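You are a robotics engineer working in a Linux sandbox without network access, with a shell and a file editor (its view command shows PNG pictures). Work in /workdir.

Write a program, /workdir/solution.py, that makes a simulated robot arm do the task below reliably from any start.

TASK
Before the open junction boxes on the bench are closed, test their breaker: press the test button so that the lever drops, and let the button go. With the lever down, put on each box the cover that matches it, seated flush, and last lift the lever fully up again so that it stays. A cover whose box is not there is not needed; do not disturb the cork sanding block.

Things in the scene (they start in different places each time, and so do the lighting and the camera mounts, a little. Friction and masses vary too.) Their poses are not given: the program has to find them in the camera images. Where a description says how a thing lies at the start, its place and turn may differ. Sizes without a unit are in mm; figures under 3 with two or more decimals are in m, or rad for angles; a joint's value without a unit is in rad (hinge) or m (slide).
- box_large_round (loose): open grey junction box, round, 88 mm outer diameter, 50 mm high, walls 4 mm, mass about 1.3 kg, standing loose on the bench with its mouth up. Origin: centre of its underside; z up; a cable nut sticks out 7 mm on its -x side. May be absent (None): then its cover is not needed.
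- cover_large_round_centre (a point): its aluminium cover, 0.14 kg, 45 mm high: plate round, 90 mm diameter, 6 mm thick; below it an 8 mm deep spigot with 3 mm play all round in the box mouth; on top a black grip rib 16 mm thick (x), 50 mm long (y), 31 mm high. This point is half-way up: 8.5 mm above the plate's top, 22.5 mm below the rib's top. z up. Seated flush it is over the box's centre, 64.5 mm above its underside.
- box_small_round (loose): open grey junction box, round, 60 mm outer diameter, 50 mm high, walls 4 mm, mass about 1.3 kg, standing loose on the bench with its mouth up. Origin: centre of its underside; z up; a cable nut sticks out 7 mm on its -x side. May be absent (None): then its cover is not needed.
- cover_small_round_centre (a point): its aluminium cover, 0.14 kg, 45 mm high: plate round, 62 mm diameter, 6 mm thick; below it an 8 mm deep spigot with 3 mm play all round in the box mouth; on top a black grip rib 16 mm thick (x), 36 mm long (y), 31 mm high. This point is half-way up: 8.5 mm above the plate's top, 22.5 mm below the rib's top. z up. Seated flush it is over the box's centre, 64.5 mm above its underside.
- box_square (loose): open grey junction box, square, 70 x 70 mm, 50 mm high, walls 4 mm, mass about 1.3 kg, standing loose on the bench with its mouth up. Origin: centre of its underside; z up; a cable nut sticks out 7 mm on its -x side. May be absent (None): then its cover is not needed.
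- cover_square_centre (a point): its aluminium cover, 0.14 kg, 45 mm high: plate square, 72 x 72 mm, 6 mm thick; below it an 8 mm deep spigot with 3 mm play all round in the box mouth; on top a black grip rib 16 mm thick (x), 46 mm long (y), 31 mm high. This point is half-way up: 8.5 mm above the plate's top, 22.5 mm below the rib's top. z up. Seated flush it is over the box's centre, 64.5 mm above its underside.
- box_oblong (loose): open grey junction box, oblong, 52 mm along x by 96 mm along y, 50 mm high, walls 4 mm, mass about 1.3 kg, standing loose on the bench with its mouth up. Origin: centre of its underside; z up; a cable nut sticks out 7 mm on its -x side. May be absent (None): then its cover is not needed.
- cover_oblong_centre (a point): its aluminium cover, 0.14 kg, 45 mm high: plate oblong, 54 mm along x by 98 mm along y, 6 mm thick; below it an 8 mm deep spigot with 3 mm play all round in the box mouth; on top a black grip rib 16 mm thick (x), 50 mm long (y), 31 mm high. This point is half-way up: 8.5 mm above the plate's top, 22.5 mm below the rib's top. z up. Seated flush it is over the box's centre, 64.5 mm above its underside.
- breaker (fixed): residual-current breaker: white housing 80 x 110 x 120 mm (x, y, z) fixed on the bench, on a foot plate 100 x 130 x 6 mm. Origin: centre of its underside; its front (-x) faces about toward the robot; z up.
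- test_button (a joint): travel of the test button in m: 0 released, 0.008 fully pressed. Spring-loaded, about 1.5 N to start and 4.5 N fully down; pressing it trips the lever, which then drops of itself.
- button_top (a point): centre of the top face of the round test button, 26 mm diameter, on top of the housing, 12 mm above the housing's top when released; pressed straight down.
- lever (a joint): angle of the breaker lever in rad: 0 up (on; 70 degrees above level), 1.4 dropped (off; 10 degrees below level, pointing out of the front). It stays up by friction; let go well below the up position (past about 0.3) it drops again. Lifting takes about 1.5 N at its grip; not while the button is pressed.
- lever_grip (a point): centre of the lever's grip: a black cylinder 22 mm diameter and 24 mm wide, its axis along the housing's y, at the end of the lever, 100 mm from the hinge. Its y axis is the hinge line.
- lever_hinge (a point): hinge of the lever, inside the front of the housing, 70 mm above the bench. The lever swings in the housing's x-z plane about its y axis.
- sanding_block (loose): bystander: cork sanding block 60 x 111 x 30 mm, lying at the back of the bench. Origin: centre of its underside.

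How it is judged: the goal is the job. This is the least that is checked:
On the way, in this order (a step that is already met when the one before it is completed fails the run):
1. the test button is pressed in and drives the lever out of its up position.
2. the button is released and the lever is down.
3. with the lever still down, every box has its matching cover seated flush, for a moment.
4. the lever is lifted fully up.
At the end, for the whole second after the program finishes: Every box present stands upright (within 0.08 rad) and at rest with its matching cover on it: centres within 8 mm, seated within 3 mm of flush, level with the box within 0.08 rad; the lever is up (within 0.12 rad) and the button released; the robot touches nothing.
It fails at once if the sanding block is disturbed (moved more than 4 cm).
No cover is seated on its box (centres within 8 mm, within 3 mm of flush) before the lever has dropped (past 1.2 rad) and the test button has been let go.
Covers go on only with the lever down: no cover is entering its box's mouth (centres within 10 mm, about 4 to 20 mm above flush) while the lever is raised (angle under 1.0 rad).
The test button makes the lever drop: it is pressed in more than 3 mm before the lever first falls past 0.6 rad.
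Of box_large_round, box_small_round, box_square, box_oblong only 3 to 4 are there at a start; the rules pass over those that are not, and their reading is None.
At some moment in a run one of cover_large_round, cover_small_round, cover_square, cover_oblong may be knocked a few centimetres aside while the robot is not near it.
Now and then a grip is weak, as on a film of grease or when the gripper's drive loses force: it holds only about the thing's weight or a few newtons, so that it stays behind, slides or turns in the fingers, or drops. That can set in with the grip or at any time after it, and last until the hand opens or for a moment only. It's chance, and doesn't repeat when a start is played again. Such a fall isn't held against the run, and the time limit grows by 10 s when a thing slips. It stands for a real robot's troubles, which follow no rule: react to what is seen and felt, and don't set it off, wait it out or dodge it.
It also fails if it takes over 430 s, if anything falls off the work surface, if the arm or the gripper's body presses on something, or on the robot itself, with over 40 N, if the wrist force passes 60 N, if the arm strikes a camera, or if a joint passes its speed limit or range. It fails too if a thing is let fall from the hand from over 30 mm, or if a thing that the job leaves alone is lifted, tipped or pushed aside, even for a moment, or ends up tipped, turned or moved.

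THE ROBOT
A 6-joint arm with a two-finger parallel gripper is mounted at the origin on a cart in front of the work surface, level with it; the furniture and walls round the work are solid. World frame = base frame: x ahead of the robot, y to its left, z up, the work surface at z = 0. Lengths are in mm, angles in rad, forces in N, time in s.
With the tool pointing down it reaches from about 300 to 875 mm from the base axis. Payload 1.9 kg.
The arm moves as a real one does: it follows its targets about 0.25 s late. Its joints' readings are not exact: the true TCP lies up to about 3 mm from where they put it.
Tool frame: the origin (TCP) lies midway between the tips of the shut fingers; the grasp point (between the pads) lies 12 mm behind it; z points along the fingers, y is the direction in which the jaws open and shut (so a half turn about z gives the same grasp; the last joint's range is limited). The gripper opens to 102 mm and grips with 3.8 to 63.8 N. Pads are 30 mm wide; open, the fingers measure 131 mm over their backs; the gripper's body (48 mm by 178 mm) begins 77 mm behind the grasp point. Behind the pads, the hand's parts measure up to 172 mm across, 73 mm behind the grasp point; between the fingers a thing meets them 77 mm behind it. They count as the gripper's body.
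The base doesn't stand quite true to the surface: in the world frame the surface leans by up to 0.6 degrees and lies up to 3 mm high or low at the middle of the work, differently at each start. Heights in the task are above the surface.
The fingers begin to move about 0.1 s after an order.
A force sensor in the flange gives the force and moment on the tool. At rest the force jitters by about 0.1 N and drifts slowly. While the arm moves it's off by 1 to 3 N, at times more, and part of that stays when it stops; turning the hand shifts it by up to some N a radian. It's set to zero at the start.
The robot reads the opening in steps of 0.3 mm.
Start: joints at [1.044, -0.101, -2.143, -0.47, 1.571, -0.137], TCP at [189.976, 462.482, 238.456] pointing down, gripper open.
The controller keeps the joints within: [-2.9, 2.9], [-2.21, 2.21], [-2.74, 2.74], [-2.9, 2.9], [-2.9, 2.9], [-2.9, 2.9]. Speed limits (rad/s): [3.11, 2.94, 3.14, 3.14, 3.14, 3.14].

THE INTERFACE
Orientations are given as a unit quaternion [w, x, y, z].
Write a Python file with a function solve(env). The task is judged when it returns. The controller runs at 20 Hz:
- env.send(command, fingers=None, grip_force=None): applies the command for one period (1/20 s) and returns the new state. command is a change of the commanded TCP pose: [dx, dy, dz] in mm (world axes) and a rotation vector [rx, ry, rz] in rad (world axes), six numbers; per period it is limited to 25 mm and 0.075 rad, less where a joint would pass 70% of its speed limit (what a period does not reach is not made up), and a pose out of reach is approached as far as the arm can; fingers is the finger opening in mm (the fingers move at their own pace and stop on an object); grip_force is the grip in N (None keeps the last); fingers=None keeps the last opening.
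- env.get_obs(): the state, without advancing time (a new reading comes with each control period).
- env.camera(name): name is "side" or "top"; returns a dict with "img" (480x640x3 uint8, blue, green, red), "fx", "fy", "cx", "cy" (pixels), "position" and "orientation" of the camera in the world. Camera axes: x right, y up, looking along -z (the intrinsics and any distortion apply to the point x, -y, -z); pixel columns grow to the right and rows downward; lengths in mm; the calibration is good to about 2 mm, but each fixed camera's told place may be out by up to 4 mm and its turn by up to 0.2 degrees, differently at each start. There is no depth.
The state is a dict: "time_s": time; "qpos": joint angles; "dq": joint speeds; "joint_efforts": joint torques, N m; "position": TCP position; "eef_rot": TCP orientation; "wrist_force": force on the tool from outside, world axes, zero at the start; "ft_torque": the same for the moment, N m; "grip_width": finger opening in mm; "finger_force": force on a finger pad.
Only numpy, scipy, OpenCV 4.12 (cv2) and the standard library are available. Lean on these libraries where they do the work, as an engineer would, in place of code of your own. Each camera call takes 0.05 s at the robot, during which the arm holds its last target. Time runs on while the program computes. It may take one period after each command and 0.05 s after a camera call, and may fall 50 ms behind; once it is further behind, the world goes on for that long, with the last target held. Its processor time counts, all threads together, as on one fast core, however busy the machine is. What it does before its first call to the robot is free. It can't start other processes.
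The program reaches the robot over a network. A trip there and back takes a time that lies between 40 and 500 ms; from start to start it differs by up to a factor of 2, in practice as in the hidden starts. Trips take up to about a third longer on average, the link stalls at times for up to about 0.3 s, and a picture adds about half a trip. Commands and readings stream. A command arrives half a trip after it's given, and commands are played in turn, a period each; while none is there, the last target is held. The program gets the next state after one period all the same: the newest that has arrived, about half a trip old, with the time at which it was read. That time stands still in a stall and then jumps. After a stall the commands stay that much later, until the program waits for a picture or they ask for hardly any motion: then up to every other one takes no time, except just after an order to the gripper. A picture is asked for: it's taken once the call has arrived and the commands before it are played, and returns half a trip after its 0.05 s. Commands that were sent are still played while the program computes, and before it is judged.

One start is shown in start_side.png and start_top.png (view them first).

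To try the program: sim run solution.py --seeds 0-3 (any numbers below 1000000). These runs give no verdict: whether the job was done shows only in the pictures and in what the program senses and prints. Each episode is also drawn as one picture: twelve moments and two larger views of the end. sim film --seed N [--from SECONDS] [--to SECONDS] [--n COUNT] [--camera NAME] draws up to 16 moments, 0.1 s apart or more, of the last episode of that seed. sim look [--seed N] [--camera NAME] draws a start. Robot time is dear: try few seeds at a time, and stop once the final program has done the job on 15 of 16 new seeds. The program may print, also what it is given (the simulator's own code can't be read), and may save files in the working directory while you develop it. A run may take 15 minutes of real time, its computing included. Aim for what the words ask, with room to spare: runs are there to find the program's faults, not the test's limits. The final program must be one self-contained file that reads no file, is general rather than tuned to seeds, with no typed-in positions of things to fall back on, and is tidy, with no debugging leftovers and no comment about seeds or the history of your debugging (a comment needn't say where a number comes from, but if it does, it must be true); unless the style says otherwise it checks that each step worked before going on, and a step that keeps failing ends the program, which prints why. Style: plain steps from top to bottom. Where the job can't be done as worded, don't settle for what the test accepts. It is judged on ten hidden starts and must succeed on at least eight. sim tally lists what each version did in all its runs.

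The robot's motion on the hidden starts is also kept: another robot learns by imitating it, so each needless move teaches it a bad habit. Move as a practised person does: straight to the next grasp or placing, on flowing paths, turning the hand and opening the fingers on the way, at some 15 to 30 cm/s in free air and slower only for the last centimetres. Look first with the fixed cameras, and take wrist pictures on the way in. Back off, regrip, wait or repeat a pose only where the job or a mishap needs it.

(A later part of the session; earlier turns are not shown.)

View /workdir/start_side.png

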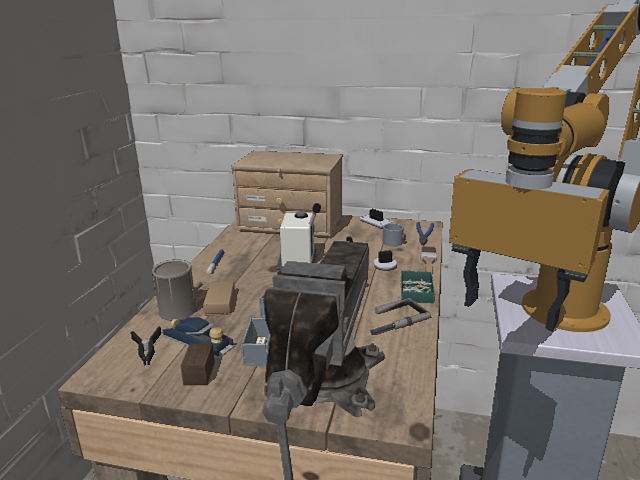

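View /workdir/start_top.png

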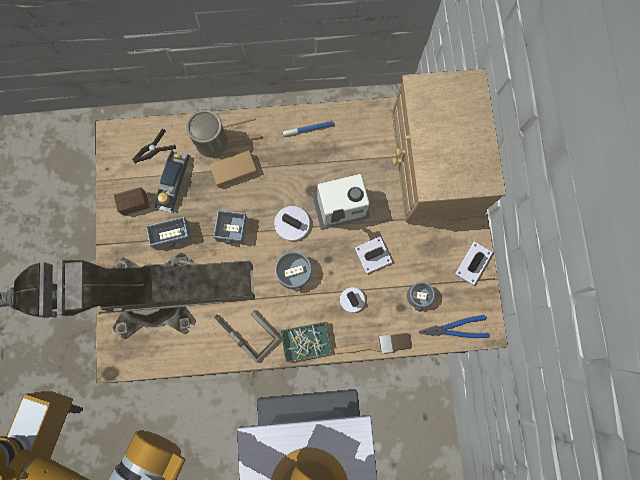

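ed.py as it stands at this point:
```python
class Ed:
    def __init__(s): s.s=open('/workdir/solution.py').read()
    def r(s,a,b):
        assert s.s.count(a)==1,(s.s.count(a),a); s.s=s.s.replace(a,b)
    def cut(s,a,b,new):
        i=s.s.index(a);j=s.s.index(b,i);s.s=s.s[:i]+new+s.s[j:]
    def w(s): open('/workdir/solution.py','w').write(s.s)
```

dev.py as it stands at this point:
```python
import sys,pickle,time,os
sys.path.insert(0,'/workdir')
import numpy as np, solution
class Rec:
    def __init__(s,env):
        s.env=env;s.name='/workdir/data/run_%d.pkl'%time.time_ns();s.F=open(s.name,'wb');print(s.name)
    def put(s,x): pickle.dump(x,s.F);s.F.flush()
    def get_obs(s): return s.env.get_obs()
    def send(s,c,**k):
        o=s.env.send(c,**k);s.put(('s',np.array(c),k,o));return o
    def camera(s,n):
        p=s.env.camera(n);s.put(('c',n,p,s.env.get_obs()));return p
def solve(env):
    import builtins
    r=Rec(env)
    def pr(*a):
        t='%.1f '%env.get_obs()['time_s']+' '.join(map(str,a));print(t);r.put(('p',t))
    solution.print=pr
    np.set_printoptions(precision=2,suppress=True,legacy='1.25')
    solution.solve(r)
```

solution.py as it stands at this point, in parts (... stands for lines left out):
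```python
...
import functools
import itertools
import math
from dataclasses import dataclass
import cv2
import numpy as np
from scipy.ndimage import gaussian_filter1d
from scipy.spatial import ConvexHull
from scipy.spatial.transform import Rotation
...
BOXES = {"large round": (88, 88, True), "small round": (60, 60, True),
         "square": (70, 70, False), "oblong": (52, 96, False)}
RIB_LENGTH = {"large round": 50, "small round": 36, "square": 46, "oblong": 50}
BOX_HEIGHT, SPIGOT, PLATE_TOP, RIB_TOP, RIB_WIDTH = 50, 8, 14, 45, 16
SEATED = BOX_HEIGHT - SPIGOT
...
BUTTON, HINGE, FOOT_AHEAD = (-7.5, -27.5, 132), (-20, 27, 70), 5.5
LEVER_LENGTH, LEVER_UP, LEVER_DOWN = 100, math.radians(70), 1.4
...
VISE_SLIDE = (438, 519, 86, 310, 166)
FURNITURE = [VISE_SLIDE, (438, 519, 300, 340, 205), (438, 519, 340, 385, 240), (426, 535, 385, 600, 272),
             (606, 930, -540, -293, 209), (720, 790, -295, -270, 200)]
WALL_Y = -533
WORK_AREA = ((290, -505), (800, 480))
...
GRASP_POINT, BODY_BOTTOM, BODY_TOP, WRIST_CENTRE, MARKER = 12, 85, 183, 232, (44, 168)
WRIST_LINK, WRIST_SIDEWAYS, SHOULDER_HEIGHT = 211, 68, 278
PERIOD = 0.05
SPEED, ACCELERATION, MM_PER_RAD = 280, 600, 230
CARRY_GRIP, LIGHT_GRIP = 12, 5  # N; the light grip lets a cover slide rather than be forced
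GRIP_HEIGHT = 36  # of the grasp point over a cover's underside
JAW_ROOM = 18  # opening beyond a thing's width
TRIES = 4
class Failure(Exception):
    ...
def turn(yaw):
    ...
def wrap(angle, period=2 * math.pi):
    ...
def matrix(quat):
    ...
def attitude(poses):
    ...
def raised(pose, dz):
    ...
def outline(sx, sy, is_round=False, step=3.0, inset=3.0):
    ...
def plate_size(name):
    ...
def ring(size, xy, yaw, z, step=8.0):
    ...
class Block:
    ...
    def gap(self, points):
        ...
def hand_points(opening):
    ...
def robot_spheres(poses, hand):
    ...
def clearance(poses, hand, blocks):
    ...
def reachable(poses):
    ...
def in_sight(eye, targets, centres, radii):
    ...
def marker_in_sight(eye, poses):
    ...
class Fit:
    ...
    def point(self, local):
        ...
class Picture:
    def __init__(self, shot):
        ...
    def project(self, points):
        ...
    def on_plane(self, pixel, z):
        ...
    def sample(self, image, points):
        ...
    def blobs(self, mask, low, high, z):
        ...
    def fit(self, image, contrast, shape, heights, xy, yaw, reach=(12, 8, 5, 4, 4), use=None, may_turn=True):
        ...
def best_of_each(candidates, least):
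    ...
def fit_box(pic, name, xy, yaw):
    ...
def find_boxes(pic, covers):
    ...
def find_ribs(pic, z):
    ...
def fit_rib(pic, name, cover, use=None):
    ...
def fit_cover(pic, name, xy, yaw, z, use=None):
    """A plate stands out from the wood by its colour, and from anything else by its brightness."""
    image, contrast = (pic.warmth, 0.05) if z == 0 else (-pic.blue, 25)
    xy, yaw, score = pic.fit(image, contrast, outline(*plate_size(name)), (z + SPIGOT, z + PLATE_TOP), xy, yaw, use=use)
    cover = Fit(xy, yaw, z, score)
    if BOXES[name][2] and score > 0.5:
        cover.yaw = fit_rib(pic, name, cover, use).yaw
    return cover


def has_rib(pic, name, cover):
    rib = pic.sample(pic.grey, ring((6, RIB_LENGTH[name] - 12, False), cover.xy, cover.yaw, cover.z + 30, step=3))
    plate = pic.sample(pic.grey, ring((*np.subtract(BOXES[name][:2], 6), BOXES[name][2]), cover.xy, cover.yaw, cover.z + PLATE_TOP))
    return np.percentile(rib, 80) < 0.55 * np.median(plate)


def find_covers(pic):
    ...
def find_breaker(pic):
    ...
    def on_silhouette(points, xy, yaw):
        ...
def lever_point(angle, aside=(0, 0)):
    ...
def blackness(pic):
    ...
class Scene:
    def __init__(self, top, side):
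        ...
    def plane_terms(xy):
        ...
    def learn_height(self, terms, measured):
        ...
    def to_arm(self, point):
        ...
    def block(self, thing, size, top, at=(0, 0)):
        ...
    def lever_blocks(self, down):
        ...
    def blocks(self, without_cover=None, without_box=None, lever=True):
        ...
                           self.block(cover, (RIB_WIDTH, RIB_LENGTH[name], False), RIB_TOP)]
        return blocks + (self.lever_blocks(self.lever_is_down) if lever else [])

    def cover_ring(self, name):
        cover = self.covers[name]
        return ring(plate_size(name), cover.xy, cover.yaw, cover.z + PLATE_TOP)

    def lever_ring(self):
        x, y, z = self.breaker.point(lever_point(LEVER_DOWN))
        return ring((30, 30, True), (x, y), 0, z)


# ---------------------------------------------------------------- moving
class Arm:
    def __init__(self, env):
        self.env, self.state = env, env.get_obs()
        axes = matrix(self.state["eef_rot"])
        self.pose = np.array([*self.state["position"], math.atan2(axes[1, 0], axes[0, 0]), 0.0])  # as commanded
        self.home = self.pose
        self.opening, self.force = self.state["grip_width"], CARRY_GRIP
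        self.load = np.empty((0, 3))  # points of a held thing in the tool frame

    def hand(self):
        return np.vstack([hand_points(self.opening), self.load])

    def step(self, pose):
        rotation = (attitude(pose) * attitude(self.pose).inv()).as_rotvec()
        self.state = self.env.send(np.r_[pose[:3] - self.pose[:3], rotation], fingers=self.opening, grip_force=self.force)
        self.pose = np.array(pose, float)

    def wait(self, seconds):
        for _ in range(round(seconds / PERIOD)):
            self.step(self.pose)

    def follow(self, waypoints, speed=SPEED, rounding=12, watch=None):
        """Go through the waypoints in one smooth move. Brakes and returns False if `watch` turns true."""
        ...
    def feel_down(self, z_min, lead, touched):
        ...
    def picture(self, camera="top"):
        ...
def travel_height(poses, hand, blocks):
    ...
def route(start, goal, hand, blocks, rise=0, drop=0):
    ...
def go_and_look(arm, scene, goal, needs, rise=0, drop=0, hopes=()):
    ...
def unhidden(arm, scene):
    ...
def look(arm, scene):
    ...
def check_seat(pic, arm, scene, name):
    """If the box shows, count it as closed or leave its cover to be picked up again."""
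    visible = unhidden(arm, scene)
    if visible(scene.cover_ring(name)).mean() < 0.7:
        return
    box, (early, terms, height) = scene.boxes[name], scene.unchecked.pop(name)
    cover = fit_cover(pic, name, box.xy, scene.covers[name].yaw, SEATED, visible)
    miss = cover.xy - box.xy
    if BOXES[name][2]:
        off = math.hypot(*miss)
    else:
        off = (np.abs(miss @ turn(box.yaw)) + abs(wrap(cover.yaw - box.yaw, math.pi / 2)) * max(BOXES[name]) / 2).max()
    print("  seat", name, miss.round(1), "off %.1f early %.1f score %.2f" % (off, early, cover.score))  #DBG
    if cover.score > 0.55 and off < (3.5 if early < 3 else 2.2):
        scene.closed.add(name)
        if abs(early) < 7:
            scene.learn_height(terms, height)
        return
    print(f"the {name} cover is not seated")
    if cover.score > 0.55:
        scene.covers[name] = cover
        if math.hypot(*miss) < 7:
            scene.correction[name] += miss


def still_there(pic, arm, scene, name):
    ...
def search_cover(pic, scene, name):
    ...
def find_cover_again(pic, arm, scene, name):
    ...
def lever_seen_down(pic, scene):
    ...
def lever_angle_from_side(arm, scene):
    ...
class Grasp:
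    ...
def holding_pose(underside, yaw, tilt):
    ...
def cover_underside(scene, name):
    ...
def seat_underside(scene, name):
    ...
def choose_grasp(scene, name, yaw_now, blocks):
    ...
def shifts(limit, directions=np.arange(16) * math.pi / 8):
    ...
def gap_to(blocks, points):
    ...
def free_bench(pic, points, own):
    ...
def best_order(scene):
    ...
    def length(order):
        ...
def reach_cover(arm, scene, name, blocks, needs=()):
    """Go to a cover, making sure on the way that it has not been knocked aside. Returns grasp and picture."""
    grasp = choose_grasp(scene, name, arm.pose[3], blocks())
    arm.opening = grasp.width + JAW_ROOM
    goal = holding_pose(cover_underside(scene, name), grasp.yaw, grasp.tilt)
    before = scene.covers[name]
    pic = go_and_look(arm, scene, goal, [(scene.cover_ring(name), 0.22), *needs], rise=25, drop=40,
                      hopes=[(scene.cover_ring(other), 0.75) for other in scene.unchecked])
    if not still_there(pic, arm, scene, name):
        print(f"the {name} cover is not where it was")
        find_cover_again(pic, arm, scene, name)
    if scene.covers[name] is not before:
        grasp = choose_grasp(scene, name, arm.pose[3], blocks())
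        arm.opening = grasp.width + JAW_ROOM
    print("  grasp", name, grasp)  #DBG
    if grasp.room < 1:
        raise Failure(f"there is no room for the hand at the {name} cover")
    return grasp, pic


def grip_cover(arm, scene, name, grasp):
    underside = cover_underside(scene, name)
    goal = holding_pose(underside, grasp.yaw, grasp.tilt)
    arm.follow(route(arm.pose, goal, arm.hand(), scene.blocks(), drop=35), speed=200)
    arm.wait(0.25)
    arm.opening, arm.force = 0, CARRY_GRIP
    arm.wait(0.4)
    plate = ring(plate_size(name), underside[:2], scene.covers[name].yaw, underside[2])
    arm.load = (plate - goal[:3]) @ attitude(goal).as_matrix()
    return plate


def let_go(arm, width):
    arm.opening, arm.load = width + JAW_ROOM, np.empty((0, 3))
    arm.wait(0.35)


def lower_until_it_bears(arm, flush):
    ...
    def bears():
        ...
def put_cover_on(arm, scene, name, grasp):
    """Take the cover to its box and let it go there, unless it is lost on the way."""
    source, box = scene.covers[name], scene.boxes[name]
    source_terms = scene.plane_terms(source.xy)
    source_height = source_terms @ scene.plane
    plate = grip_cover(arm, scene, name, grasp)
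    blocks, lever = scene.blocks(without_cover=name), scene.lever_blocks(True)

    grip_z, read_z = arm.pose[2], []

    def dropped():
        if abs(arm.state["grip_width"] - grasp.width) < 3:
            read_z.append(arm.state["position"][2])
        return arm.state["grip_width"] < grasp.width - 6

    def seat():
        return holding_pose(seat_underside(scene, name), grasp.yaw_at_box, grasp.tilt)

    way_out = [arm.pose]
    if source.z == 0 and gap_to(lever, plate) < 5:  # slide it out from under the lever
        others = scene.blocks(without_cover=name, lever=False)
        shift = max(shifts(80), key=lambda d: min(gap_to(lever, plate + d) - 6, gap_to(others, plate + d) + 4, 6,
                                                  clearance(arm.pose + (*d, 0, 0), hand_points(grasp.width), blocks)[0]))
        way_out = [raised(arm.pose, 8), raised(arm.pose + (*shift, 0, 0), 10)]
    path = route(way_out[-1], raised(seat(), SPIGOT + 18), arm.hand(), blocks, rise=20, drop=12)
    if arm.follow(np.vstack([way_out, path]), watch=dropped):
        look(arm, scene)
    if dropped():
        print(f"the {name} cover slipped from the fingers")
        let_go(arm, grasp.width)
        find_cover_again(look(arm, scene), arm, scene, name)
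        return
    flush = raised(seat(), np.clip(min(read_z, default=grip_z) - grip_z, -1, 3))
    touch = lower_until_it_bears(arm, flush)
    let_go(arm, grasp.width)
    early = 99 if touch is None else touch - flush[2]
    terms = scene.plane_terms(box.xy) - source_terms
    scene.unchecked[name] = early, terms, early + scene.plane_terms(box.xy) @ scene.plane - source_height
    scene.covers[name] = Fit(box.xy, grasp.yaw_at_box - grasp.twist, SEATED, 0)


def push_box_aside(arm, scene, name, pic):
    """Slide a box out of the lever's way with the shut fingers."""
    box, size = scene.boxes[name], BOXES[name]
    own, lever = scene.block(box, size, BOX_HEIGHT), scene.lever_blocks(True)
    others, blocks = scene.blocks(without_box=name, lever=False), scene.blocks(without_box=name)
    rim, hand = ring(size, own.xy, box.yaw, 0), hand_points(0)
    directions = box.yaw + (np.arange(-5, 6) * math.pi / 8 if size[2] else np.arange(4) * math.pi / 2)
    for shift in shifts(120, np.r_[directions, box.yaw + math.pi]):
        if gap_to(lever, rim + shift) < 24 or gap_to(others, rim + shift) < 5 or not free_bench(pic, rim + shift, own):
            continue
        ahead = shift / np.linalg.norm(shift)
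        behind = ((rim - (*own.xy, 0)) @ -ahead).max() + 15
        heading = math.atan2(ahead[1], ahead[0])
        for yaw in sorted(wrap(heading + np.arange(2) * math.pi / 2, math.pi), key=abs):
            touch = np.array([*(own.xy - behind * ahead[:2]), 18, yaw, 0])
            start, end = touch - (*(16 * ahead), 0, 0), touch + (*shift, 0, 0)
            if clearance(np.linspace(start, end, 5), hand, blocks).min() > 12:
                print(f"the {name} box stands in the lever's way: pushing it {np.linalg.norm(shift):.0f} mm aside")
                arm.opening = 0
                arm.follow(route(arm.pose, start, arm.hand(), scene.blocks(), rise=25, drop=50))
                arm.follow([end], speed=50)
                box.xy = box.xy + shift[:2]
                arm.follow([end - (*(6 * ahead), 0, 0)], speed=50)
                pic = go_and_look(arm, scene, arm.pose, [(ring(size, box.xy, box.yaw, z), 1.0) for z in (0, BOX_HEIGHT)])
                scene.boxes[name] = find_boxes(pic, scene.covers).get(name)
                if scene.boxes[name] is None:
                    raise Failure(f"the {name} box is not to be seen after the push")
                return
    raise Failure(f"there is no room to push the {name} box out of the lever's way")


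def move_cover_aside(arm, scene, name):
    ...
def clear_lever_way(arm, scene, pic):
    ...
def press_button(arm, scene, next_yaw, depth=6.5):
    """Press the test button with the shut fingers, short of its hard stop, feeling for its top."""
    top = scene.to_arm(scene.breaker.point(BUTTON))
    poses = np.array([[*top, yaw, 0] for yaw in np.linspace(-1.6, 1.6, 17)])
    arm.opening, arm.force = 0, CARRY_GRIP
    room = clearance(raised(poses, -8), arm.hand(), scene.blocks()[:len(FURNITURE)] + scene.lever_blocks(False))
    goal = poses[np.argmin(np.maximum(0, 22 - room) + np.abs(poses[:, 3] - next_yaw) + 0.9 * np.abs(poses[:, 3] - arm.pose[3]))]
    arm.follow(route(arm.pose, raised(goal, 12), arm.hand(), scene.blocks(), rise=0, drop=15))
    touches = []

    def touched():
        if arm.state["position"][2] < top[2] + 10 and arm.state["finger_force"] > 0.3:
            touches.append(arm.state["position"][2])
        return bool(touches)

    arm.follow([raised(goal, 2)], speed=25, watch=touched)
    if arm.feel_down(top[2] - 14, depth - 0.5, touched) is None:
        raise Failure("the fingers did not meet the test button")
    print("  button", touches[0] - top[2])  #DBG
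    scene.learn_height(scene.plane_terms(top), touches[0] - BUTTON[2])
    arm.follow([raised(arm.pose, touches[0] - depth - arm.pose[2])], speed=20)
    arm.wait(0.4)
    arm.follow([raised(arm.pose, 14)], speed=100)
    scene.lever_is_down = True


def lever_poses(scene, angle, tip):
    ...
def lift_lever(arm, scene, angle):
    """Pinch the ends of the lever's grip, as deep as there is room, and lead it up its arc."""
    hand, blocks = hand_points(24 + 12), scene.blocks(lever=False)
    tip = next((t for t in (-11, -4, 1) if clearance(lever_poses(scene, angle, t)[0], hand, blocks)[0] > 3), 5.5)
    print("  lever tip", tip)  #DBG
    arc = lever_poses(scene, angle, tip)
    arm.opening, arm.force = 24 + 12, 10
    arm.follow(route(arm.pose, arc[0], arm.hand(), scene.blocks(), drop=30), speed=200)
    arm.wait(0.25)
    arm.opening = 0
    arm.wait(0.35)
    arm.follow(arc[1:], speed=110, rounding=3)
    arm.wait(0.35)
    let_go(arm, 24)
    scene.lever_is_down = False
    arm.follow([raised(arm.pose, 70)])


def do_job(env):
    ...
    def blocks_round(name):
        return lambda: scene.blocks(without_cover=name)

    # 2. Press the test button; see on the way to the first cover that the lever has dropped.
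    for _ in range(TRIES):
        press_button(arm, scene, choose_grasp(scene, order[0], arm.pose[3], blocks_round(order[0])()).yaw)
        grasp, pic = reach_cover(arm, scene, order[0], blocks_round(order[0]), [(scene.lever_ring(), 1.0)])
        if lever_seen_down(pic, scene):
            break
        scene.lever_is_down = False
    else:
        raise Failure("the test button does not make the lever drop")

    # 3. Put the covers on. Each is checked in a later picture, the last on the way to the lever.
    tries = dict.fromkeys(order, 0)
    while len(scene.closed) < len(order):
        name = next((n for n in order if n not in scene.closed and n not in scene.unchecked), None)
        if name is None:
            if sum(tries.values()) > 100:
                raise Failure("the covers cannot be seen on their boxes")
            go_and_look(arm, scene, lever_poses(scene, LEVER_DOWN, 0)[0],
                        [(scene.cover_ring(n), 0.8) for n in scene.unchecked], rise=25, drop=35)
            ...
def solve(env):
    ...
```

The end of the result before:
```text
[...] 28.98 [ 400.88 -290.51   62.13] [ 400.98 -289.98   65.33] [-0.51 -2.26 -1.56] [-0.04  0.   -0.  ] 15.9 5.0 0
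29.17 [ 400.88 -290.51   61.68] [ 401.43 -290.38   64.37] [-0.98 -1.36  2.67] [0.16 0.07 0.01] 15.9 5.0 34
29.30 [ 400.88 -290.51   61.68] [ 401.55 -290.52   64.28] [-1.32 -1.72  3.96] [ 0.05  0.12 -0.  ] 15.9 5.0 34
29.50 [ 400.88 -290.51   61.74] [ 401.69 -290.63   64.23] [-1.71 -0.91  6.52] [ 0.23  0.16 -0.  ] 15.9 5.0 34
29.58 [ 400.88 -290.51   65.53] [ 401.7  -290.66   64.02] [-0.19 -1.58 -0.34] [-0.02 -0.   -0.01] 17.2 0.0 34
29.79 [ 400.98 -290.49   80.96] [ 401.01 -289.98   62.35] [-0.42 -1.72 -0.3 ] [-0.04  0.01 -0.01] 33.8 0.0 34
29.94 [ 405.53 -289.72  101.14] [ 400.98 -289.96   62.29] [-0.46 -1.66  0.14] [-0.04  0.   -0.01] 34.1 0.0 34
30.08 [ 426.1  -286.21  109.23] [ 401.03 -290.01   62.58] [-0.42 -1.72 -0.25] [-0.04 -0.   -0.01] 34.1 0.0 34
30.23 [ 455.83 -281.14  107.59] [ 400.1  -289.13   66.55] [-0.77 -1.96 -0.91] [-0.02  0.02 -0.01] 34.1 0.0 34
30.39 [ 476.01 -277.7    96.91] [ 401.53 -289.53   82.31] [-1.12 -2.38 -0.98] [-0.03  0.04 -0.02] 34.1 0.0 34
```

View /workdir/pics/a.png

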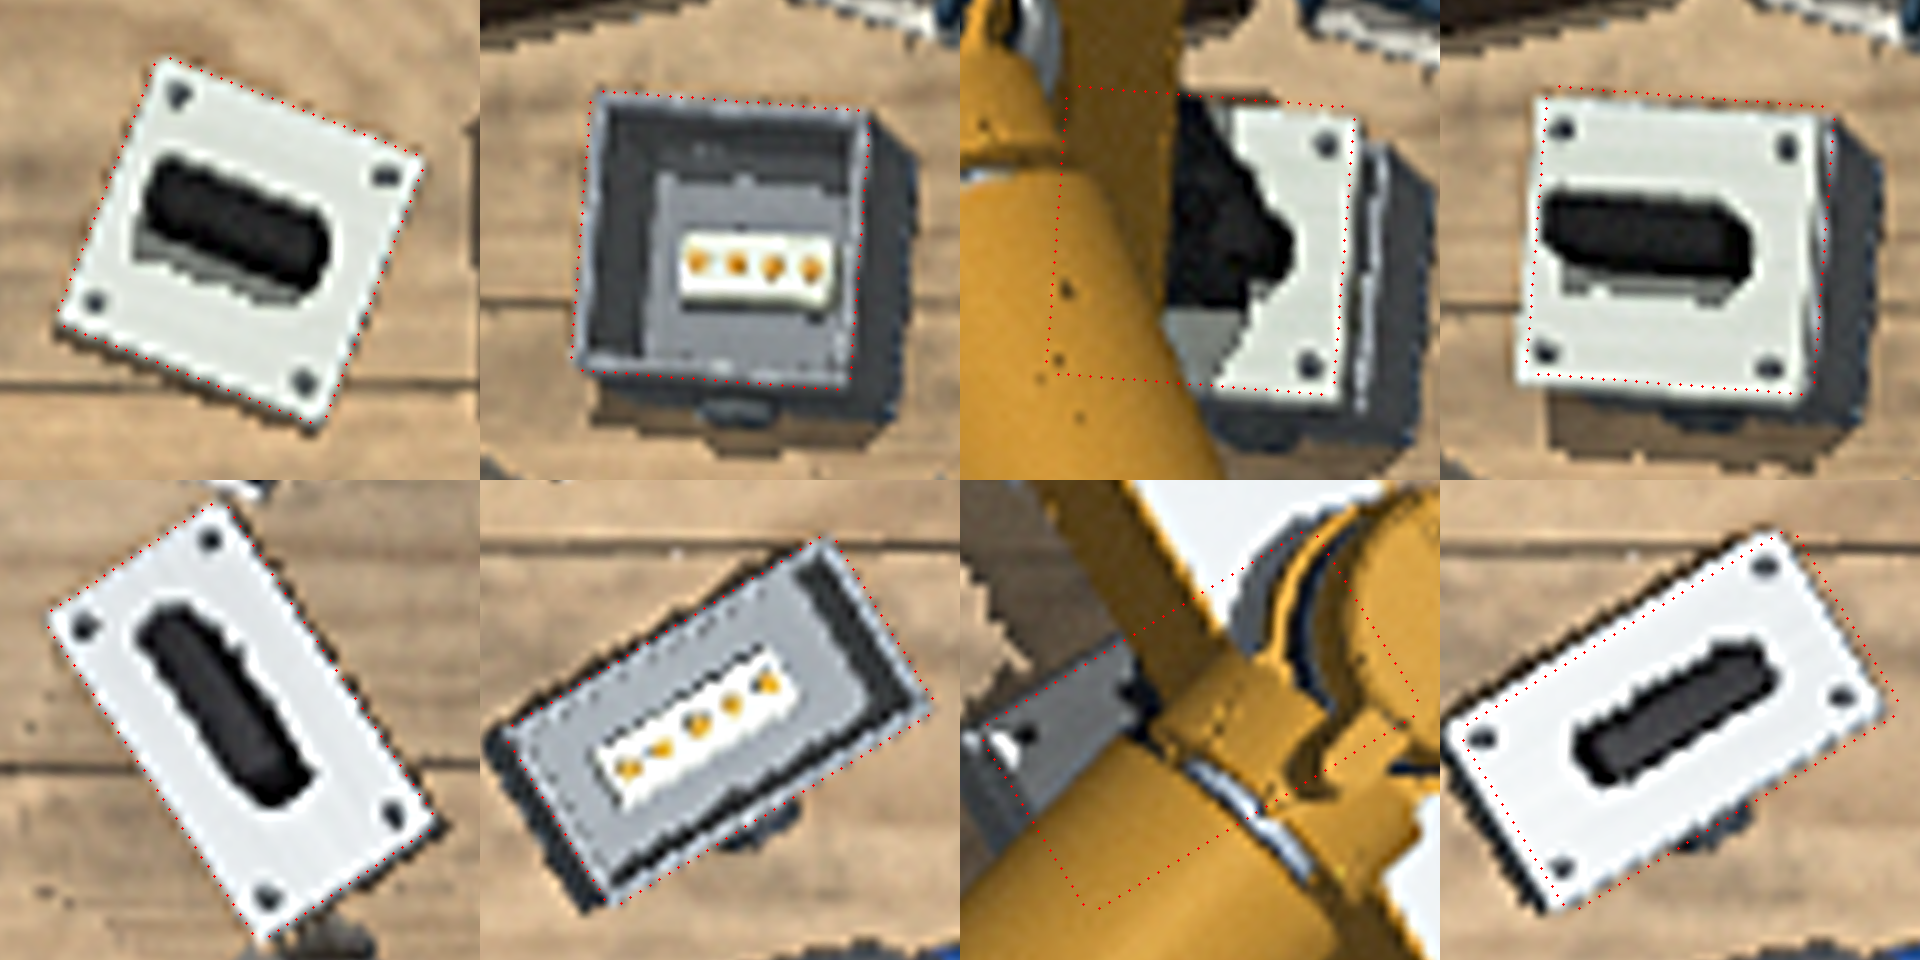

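```bash
cd /workdir; python3 - <<'E'
from ed import *
e=Ed()
e.r('''        self.load = np.empty((0, 3))  # points of a held thing in the tool frame

    def hand(self):
        return np.vstack([hand_points(self.opening), self.load])

    def step(self, pose):
''','''        self.load = np.empty((0, 3))  # points of a held thing in the tool frame
        self.next_opening, self.clear_above = None, -np.inf

    def hand(self):
        return np.vstack([hand_points(max(self.opening, self.next_opening or 0)), self.load])

    def prepare_fingers(self, opening):
        """Set the opening on the way, as soon as the fingers are clear of what they last let go."""
        self.next_opening = opening

    def step(self, pose):
        if self.state["position"][2] > self.clear_above:
            self.clear_above = -np.inf
            if self.next_opening is not None:
                self.opening, self.next_opening = self.next_opening, None
''')
e.r('''    arm.opening = grasp.width + JAW_ROOM
    goal =''','''    arm.prepare_fingers(grasp.width + JAW_ROOM)
    goal =''')
e.r("        arm.opening = grasp.width + JAW_ROOM\n","        arm.prepare_fingers(grasp.width + JAW_ROOM)\n")
e.r('''    arm.wait(0.35)


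def lower''','''    arm.clear_above = arm.pose[2] + clear
    arm.wait(0.35)


def lower''')
e.r("def let_go(arm, width):\n","def let_go(arm, width, clear=24):\n    \"\"\"Open the fingers; they stay so until the hand has risen by `clear`.\"\"\"\n")
e.r('''        let_go(arm, grasp.width)
        find_cover_again(look''','''        arm.load = np.empty((0, 3))
        find_cover_again(look''')
e.r("def let_go(arm, width, clear=24):","def let_go(arm, width):");e.r("risen by `clear`","risen clear");e.r("arm.pose[2] + clear","arm.pose[2] + 24")
e.r("                arm.opening = 0\n","                arm.prepare_fingers(0)\n")
e.r("    arm.opening, arm.force = 0, CARRY_GRIP\n    room =","    arm.prepare_fingers(0)\n    room =")
e.r("    arm.opening, arm.force = 24 + 12, 10\n","    arm.prepare_fingers(24 + 12)\n")
e.r("    arm.opening = 0\n    arm.wait(0.35)","    arm.opening, arm.force = 0, 10\n    arm.wait(0.35)")
e.r("def has_rib(pic, name, cover):\n    rib = pic.sample(pic.grey, ring((6, RIB_LENGTH[name] - 12, False), cover.xy, cover.yaw, cover.z + 30, step=3))",
"def rib_core(name, cover):\n    return ring((6, RIB_LENGTH[name] - 12, False), cover.xy, cover.yaw, cover.z + 30, step=3)\n\n\ndef has_rib(pic, name, cover):\n    rib = pic.sample(pic.grey, rib_core(name, cover))")
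e.r('''    def lever_ring''','''    def seat_view(self, name):
        """What has to show to check a cover on its box: the rib and most of the plate."""
        return np.vstack([self.cover_ring(name), rib_core(name, self.covers[name])])

    def lever_ring''')
e.r("visible(scene.cover_ring(name)).mean() < 0.7:","visible(scene.seat_view(name)).mean() < 0.85:")
e.r("(scene.cover_ring(other), 0.75)","(scene.seat_view(other), 0.9)")
e.r("(scene.cover_ring(n), 0.8)","(scene.seat_view(n), 0.95)")
e.r("    if cover.score > 0.55 and off <","    seen = cover.score > 0.6 and has_rib(pic, name, cover)\n    if seen and off <")
e.r("    if cover.score > 0.55:\n","    if seen:\n")
e.r('''    image, contrast = (pic.warmth, 0.05) if z == 0 else (-pic.blue, 25)
    xy, yaw, score = pic.fit(image, contrast, outline(*plate_size(name)), (z + SPIGOT, z + PLATE_TOP), xy, yaw, use=use)
''','''    image, contrast, near_edge = (pic.warmth, 0.05, SPIGOT) if z == 0 else (-pic.blue, 25, PLATE_TOP - 2)
    xy, yaw, score = pic.fit(image, contrast, outline(*plate_size(name)), (z + near_edge, z + PLATE_TOP), xy, yaw, use=use)
''')
e.r("    early = 99 if","    print('  PLACE', repr([name, source.xy.tolist(), box.xy.tolist(), grasp.yaw, grasp.yaw_at_box, grasp.width, scene.offset.tolist(), scene.plane.tolist()]))  #DBG\n    early = 99 if")
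e.r('''    grasp = choose_grasp(scene, name, arm.pose[3], blocks())
    arm.prep''','''    grasp = choose_grasp(scene, name, arm.pose[3], blocks())
    arm.prep''')
e.w()
E
cat > go.sh <<'E'
sim run ${2:-dev.py} --seeds $1 > last.txt; cat last.txt >> all.txt; grep -v -e PLACE -e marker -e drawn -e printed last.txt | sed -E 's/([0-9]\.[0-9]{2})[0-9]{3,}/\1/g; s/peaks.*\{/{/; s/twist=[^ ]* //'
E
sh go.sh 2-7
```

```text
seed 2: ran (88.11 s, 0.74 s of it while the program computed)
  {'wrist_N': 10.27, 'joint_speed': 0.41}
    /workdir/data/run_1799216635423965867.pkl
    6.7   button 0.35
    10.8   there oblong [0.2 0.2] 1.0
    10.8   grasp oblong Grasp(width=50, tilt=0, yaw=0.76, yaw_at_box=0.35, room=16.11)
    10.8   lever down 0.19 -0.03
    21.4   seat oblong [-1.4  0.7] off 1.2 early 2.3 score 1.00
    21.4   there small round [-0.3 -0.7] 0.57
    21.4 the small round cover is not where it was
    23.8   grasp small round Grasp(width=16, tilt=0, yaw=-1.00, yaw_at_box=-1.00, room=50.71)
    35.9   seat small round [-0.5  0.7] off 0.9 early 1.6 score 0.59
    35.9 the small round cover is not seated
    35.9   there large round [0.4 0.2] 1.0
    35.9   grasp large round Grasp(width=16, tilt=0, yaw=0.76, yaw_at_box=0.76, room=11.73)
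    49.5   seat large round [0.9 4.2] off 4.3 early -2.0 score 1.00
    49.5 the large round cover is not seated
    49.5   there small round [-0.8  0.2] 1.0
    49.5   grasp small round Grasp(width=16, tilt=0, yaw=2.13, yaw_at_box=2.13, room=16.0)
    60.1   seat small round [-0.5 -0.2] off 0.5 early -0.0 score 1.00
    60.1   there large round [-0.4 -0.6] 1.0
    60.1   grasp large round Grasp(width=16, tilt=0, yaw=0.76, yaw_at_box=1.15, room=16.02)
    69.6   there square [0.1 0.2] 1.0
    69.6   grasp square Grasp(width=16, tilt=0, yaw=-1.12, yaw_at_box=-2.05, room=69.08)
    74.7   seat large round [0.2 1.4] off 1.4 early 0.0 score 1.00
    80.5   seat square [-0.3 -1.1] off 1.2 early 0.2 score 1.00
    80.5   lever tip -11
    86.7   lever side 0.0 0.78 0.21 0.76 [0.02 3.37]
    86.7 done: the breaker is tested, all boxes are closed and the lever is up
seed 3: ran (50.13 s, 0.42 s of it while the program computed)
  {'wrist_N': 9.49, 'joint_speed': 0.27}
    /workdir/data/run_1799216635417202548.pkl
    6.9   button -0.47
    11.0   there large round [-0.9  0.6] 1.0
    11.0   grasp large round Grasp(width=16, tilt=0, yaw=1.04, yaw_at_box=1.04, room=50.91)
    11.0   lever down 0.27 -0.05
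    21.1   seat large round [-0.3 -0.1] off 0.3 early 3.2 score 1.00
    21.1   there oblong [0.5 0.2] 1.0
    21.1   grasp oblong Grasp(width=16, tilt=0, yaw=0.58, yaw_at_box=-1.02, room=30.45)
    32.0   there square [ 0.6 -0. ] 1.0
    32.0   grasp square Grasp(width=16, tilt=0, yaw=-1.08, yaw_at_box=-1.67, room=24.78)
    42.8   seat oblong [0.5 4.3] off 3.4 early -0.4 score 1.00
    42.8   seat square [ 0.1 -0.1] off 0.2 early 0.2 score 1.00
    42.8   lever tip -11
    48.6   lever side -0.02 0.67 0.08 0.65 [1.46 0.92]
    48.6 done: the breaker is tested, all boxes are closed and the lever is up
seed 4: ran (52.99 s, 0.42 s of it while the program computed)
  {'wrist_N': 11.54, 'joint_speed': 0.26}
    /workdir/data/run_1799216635284534929.pkl
    7.0   button 4.09
    11.6   there small round [ 0.  -0.9] 1.0
    11.6   grasp small round Grasp(width=36, tilt=0.15, yaw=-1.02, yaw_at_box=-1.02, room=17.65)
    11.6   lever down 0.2 -0.05
    23.6   there oblong [0.6 0.5] 1.0
    23.6   grasp oblong Grasp(width=50, tilt=0, yaw=0.12, yaw_at_box=-0.00, room=24.15)
    28.6   seat small round [-0.2 -2.2] off 2.2 early -1.5 score 1.00
    34.5   seat oblong [ 0.6 -0.5] off 0.6 early 5.1 score 1.00
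    34.5   there square [-0.   0.1] 0.96
    34.5   grasp square Grasp(width=16, tilt=0, yaw=-0.64, yaw_at_box=0.08, room=60.18)
    44.7   seat square [1.9 0.8] off 2.0 early -0.3 score 1.00
    44.7   lever tip -11
    51.5   lever side 0.0 0.66 0.16 0.65 [-3.29  3.67]
    51.5 done: the breaker is tested, all boxes are closed and the lever is up
seed 5: ran (51.13 s, 0.3 s of it while the program computed)
  {'wrist_N': 16.91, 'joint_speed': 0.39}
    /workdir/data/run_1799216636013728271.pkl
    6.5   button -0.23
    10.6   there oblong [-0.2 -0.1] 1.0
    10.6   grasp oblong Grasp(width=16, tilt=0, yaw=0.46, yaw_at_box=-1.00, room=27.03)
    10.6   lever down 0.2 -0.03
    23.2   there small round [ 0.1 -0.7] 0.89
    23.2   grasp small round Grasp(width=16, tilt=0, yaw=0.51, yaw_at_box=0.51, room=19.48)
    27.8   seat oblong [0.4 2.1] off 1.7 early -4.0 score 1.00
    33.7   seat small round [0.1 0.8] off 0.8 early 1.0 score 1.00
    33.7   there large round [-0.   0.3] 1.0
    33.7   grasp large round Grasp(width=16, tilt=0, yaw=0.51, yaw_at_box=0.51, room=42.17)
    43.6   seat large round [1.4 1.4] off 2.0 early -1.1 score 1.00
    43.6   lever tip 5.5
    49.7   lever side 0.02 0.68 0.09 0.69 [-0.79  1.85]
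    49.7 done: the breaker is tested, all boxes are closed and the lever is up
seed 6: ran (61.23 s, 0.52 s of it while the program computed)
  {'wrist_N': 9.7, 'joint_speed': 0.43}
    /workdir/data/run_1799216671216373497.pkl
    6.1   button 3.51
    9.9   there oblong [-0.2 -0.2] 1.0
    9.9   grasp oblong Grasp(width=16, tilt=0, yaw=1.97, yaw_at_box=2.07, room=63.93)
    9.9   lever down 0.38 0.09
    20.8   there square [ 0.2 -0.2] 1.0
    20.8   grasp square Grasp(width=16, tilt=0, yaw=2.35, yaw_at_box=1.92, room=46.61)
    23.8 the square cover slipped from the fingers
    25.1   seat oblong [ 0.1 -0.9] off 1.0 early 6.4 score 0.99
    29.8   there square [-0.1  0.1] 1.0
    29.8   grasp square Grasp(width=16, tilt=0, yaw=2.36, yaw_at_box=1.92, room=49.01)
    41.3   seat square [ 1.9 -0.9] off 1.8 early 5.4 score 1.00
    41.3   there large round [0. 0.] 0.0
    41.3 the large round cover is not where it was
    43.5   grasp large round Grasp(width=16, tilt=0, yaw=-0.50, yaw_at_box=-0.50, room=16.15)
    53.5   seat large round [-0.  -0.5] off 0.5 early -0.5 score 1.00
    53.5   lever tip -11
    59.8   lever side 0.0 0.8 0.1 0.79 [0.49 1.25]
    59.8 done: the breaker is tested, all boxes are closed and the lever is up
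seed 7: ran (61.28 s, 0.7 s of it while the program computed)
  {'wrist_N': 11.83, 'joint_speed': 0.39}
    /workdir/data/run_1799216681087383278.pkl
    6.2   button 2.34
    10.9   there oblong [ 0.1 -0. ] 1.0
    10.9   grasp oblong Grasp(width=16, tilt=-0.15, yaw=0.78, yaw_at_box=1.73, room=11.17)
    10.9   lever down 0.21 -0.05
    20.4   there small round [ 0.3 -0.6] 1.0
    20.4   grasp small round Grasp(width=16, tilt=0, yaw=0.45, yaw_at_box=1.24, room=42.44)
    25.6   seat oblong [ 2.4 -0.9] off 2.6 early 0.3 score 1.00
    30.5   there square [-0.8  0.5] 0.63
    30.5 the square cover is not where it was
    32.9   seat small round [-2.4 -1.4] off 2.7 early 1.8 score 1.00
    33.0   grasp square Grasp(width=16, tilt=0, yaw=-0.58, yaw_at_box=-0.02, room=27.81)
    44.8   seat square [0.5 0. ] off 0.5 early 3.5 score 1.00
    44.8   there large round [ 0.1 -0. ] 1.0
    44.8   grasp large round Grasp(width=50, tilt=0, yaw=1.35, yaw_at_box=1.35, room=49.21)
    54.1   seat large round [-0.4  0.5] off 0.6 early 0.2 score 1.00
    54.1   lever tip -11
    59.9   lever side 0.02 0.55 0.19 0.51 [0.55 0.21]
    59.9 done: the breaker is tested, all boxes are closed and the lever is up
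6 run
```

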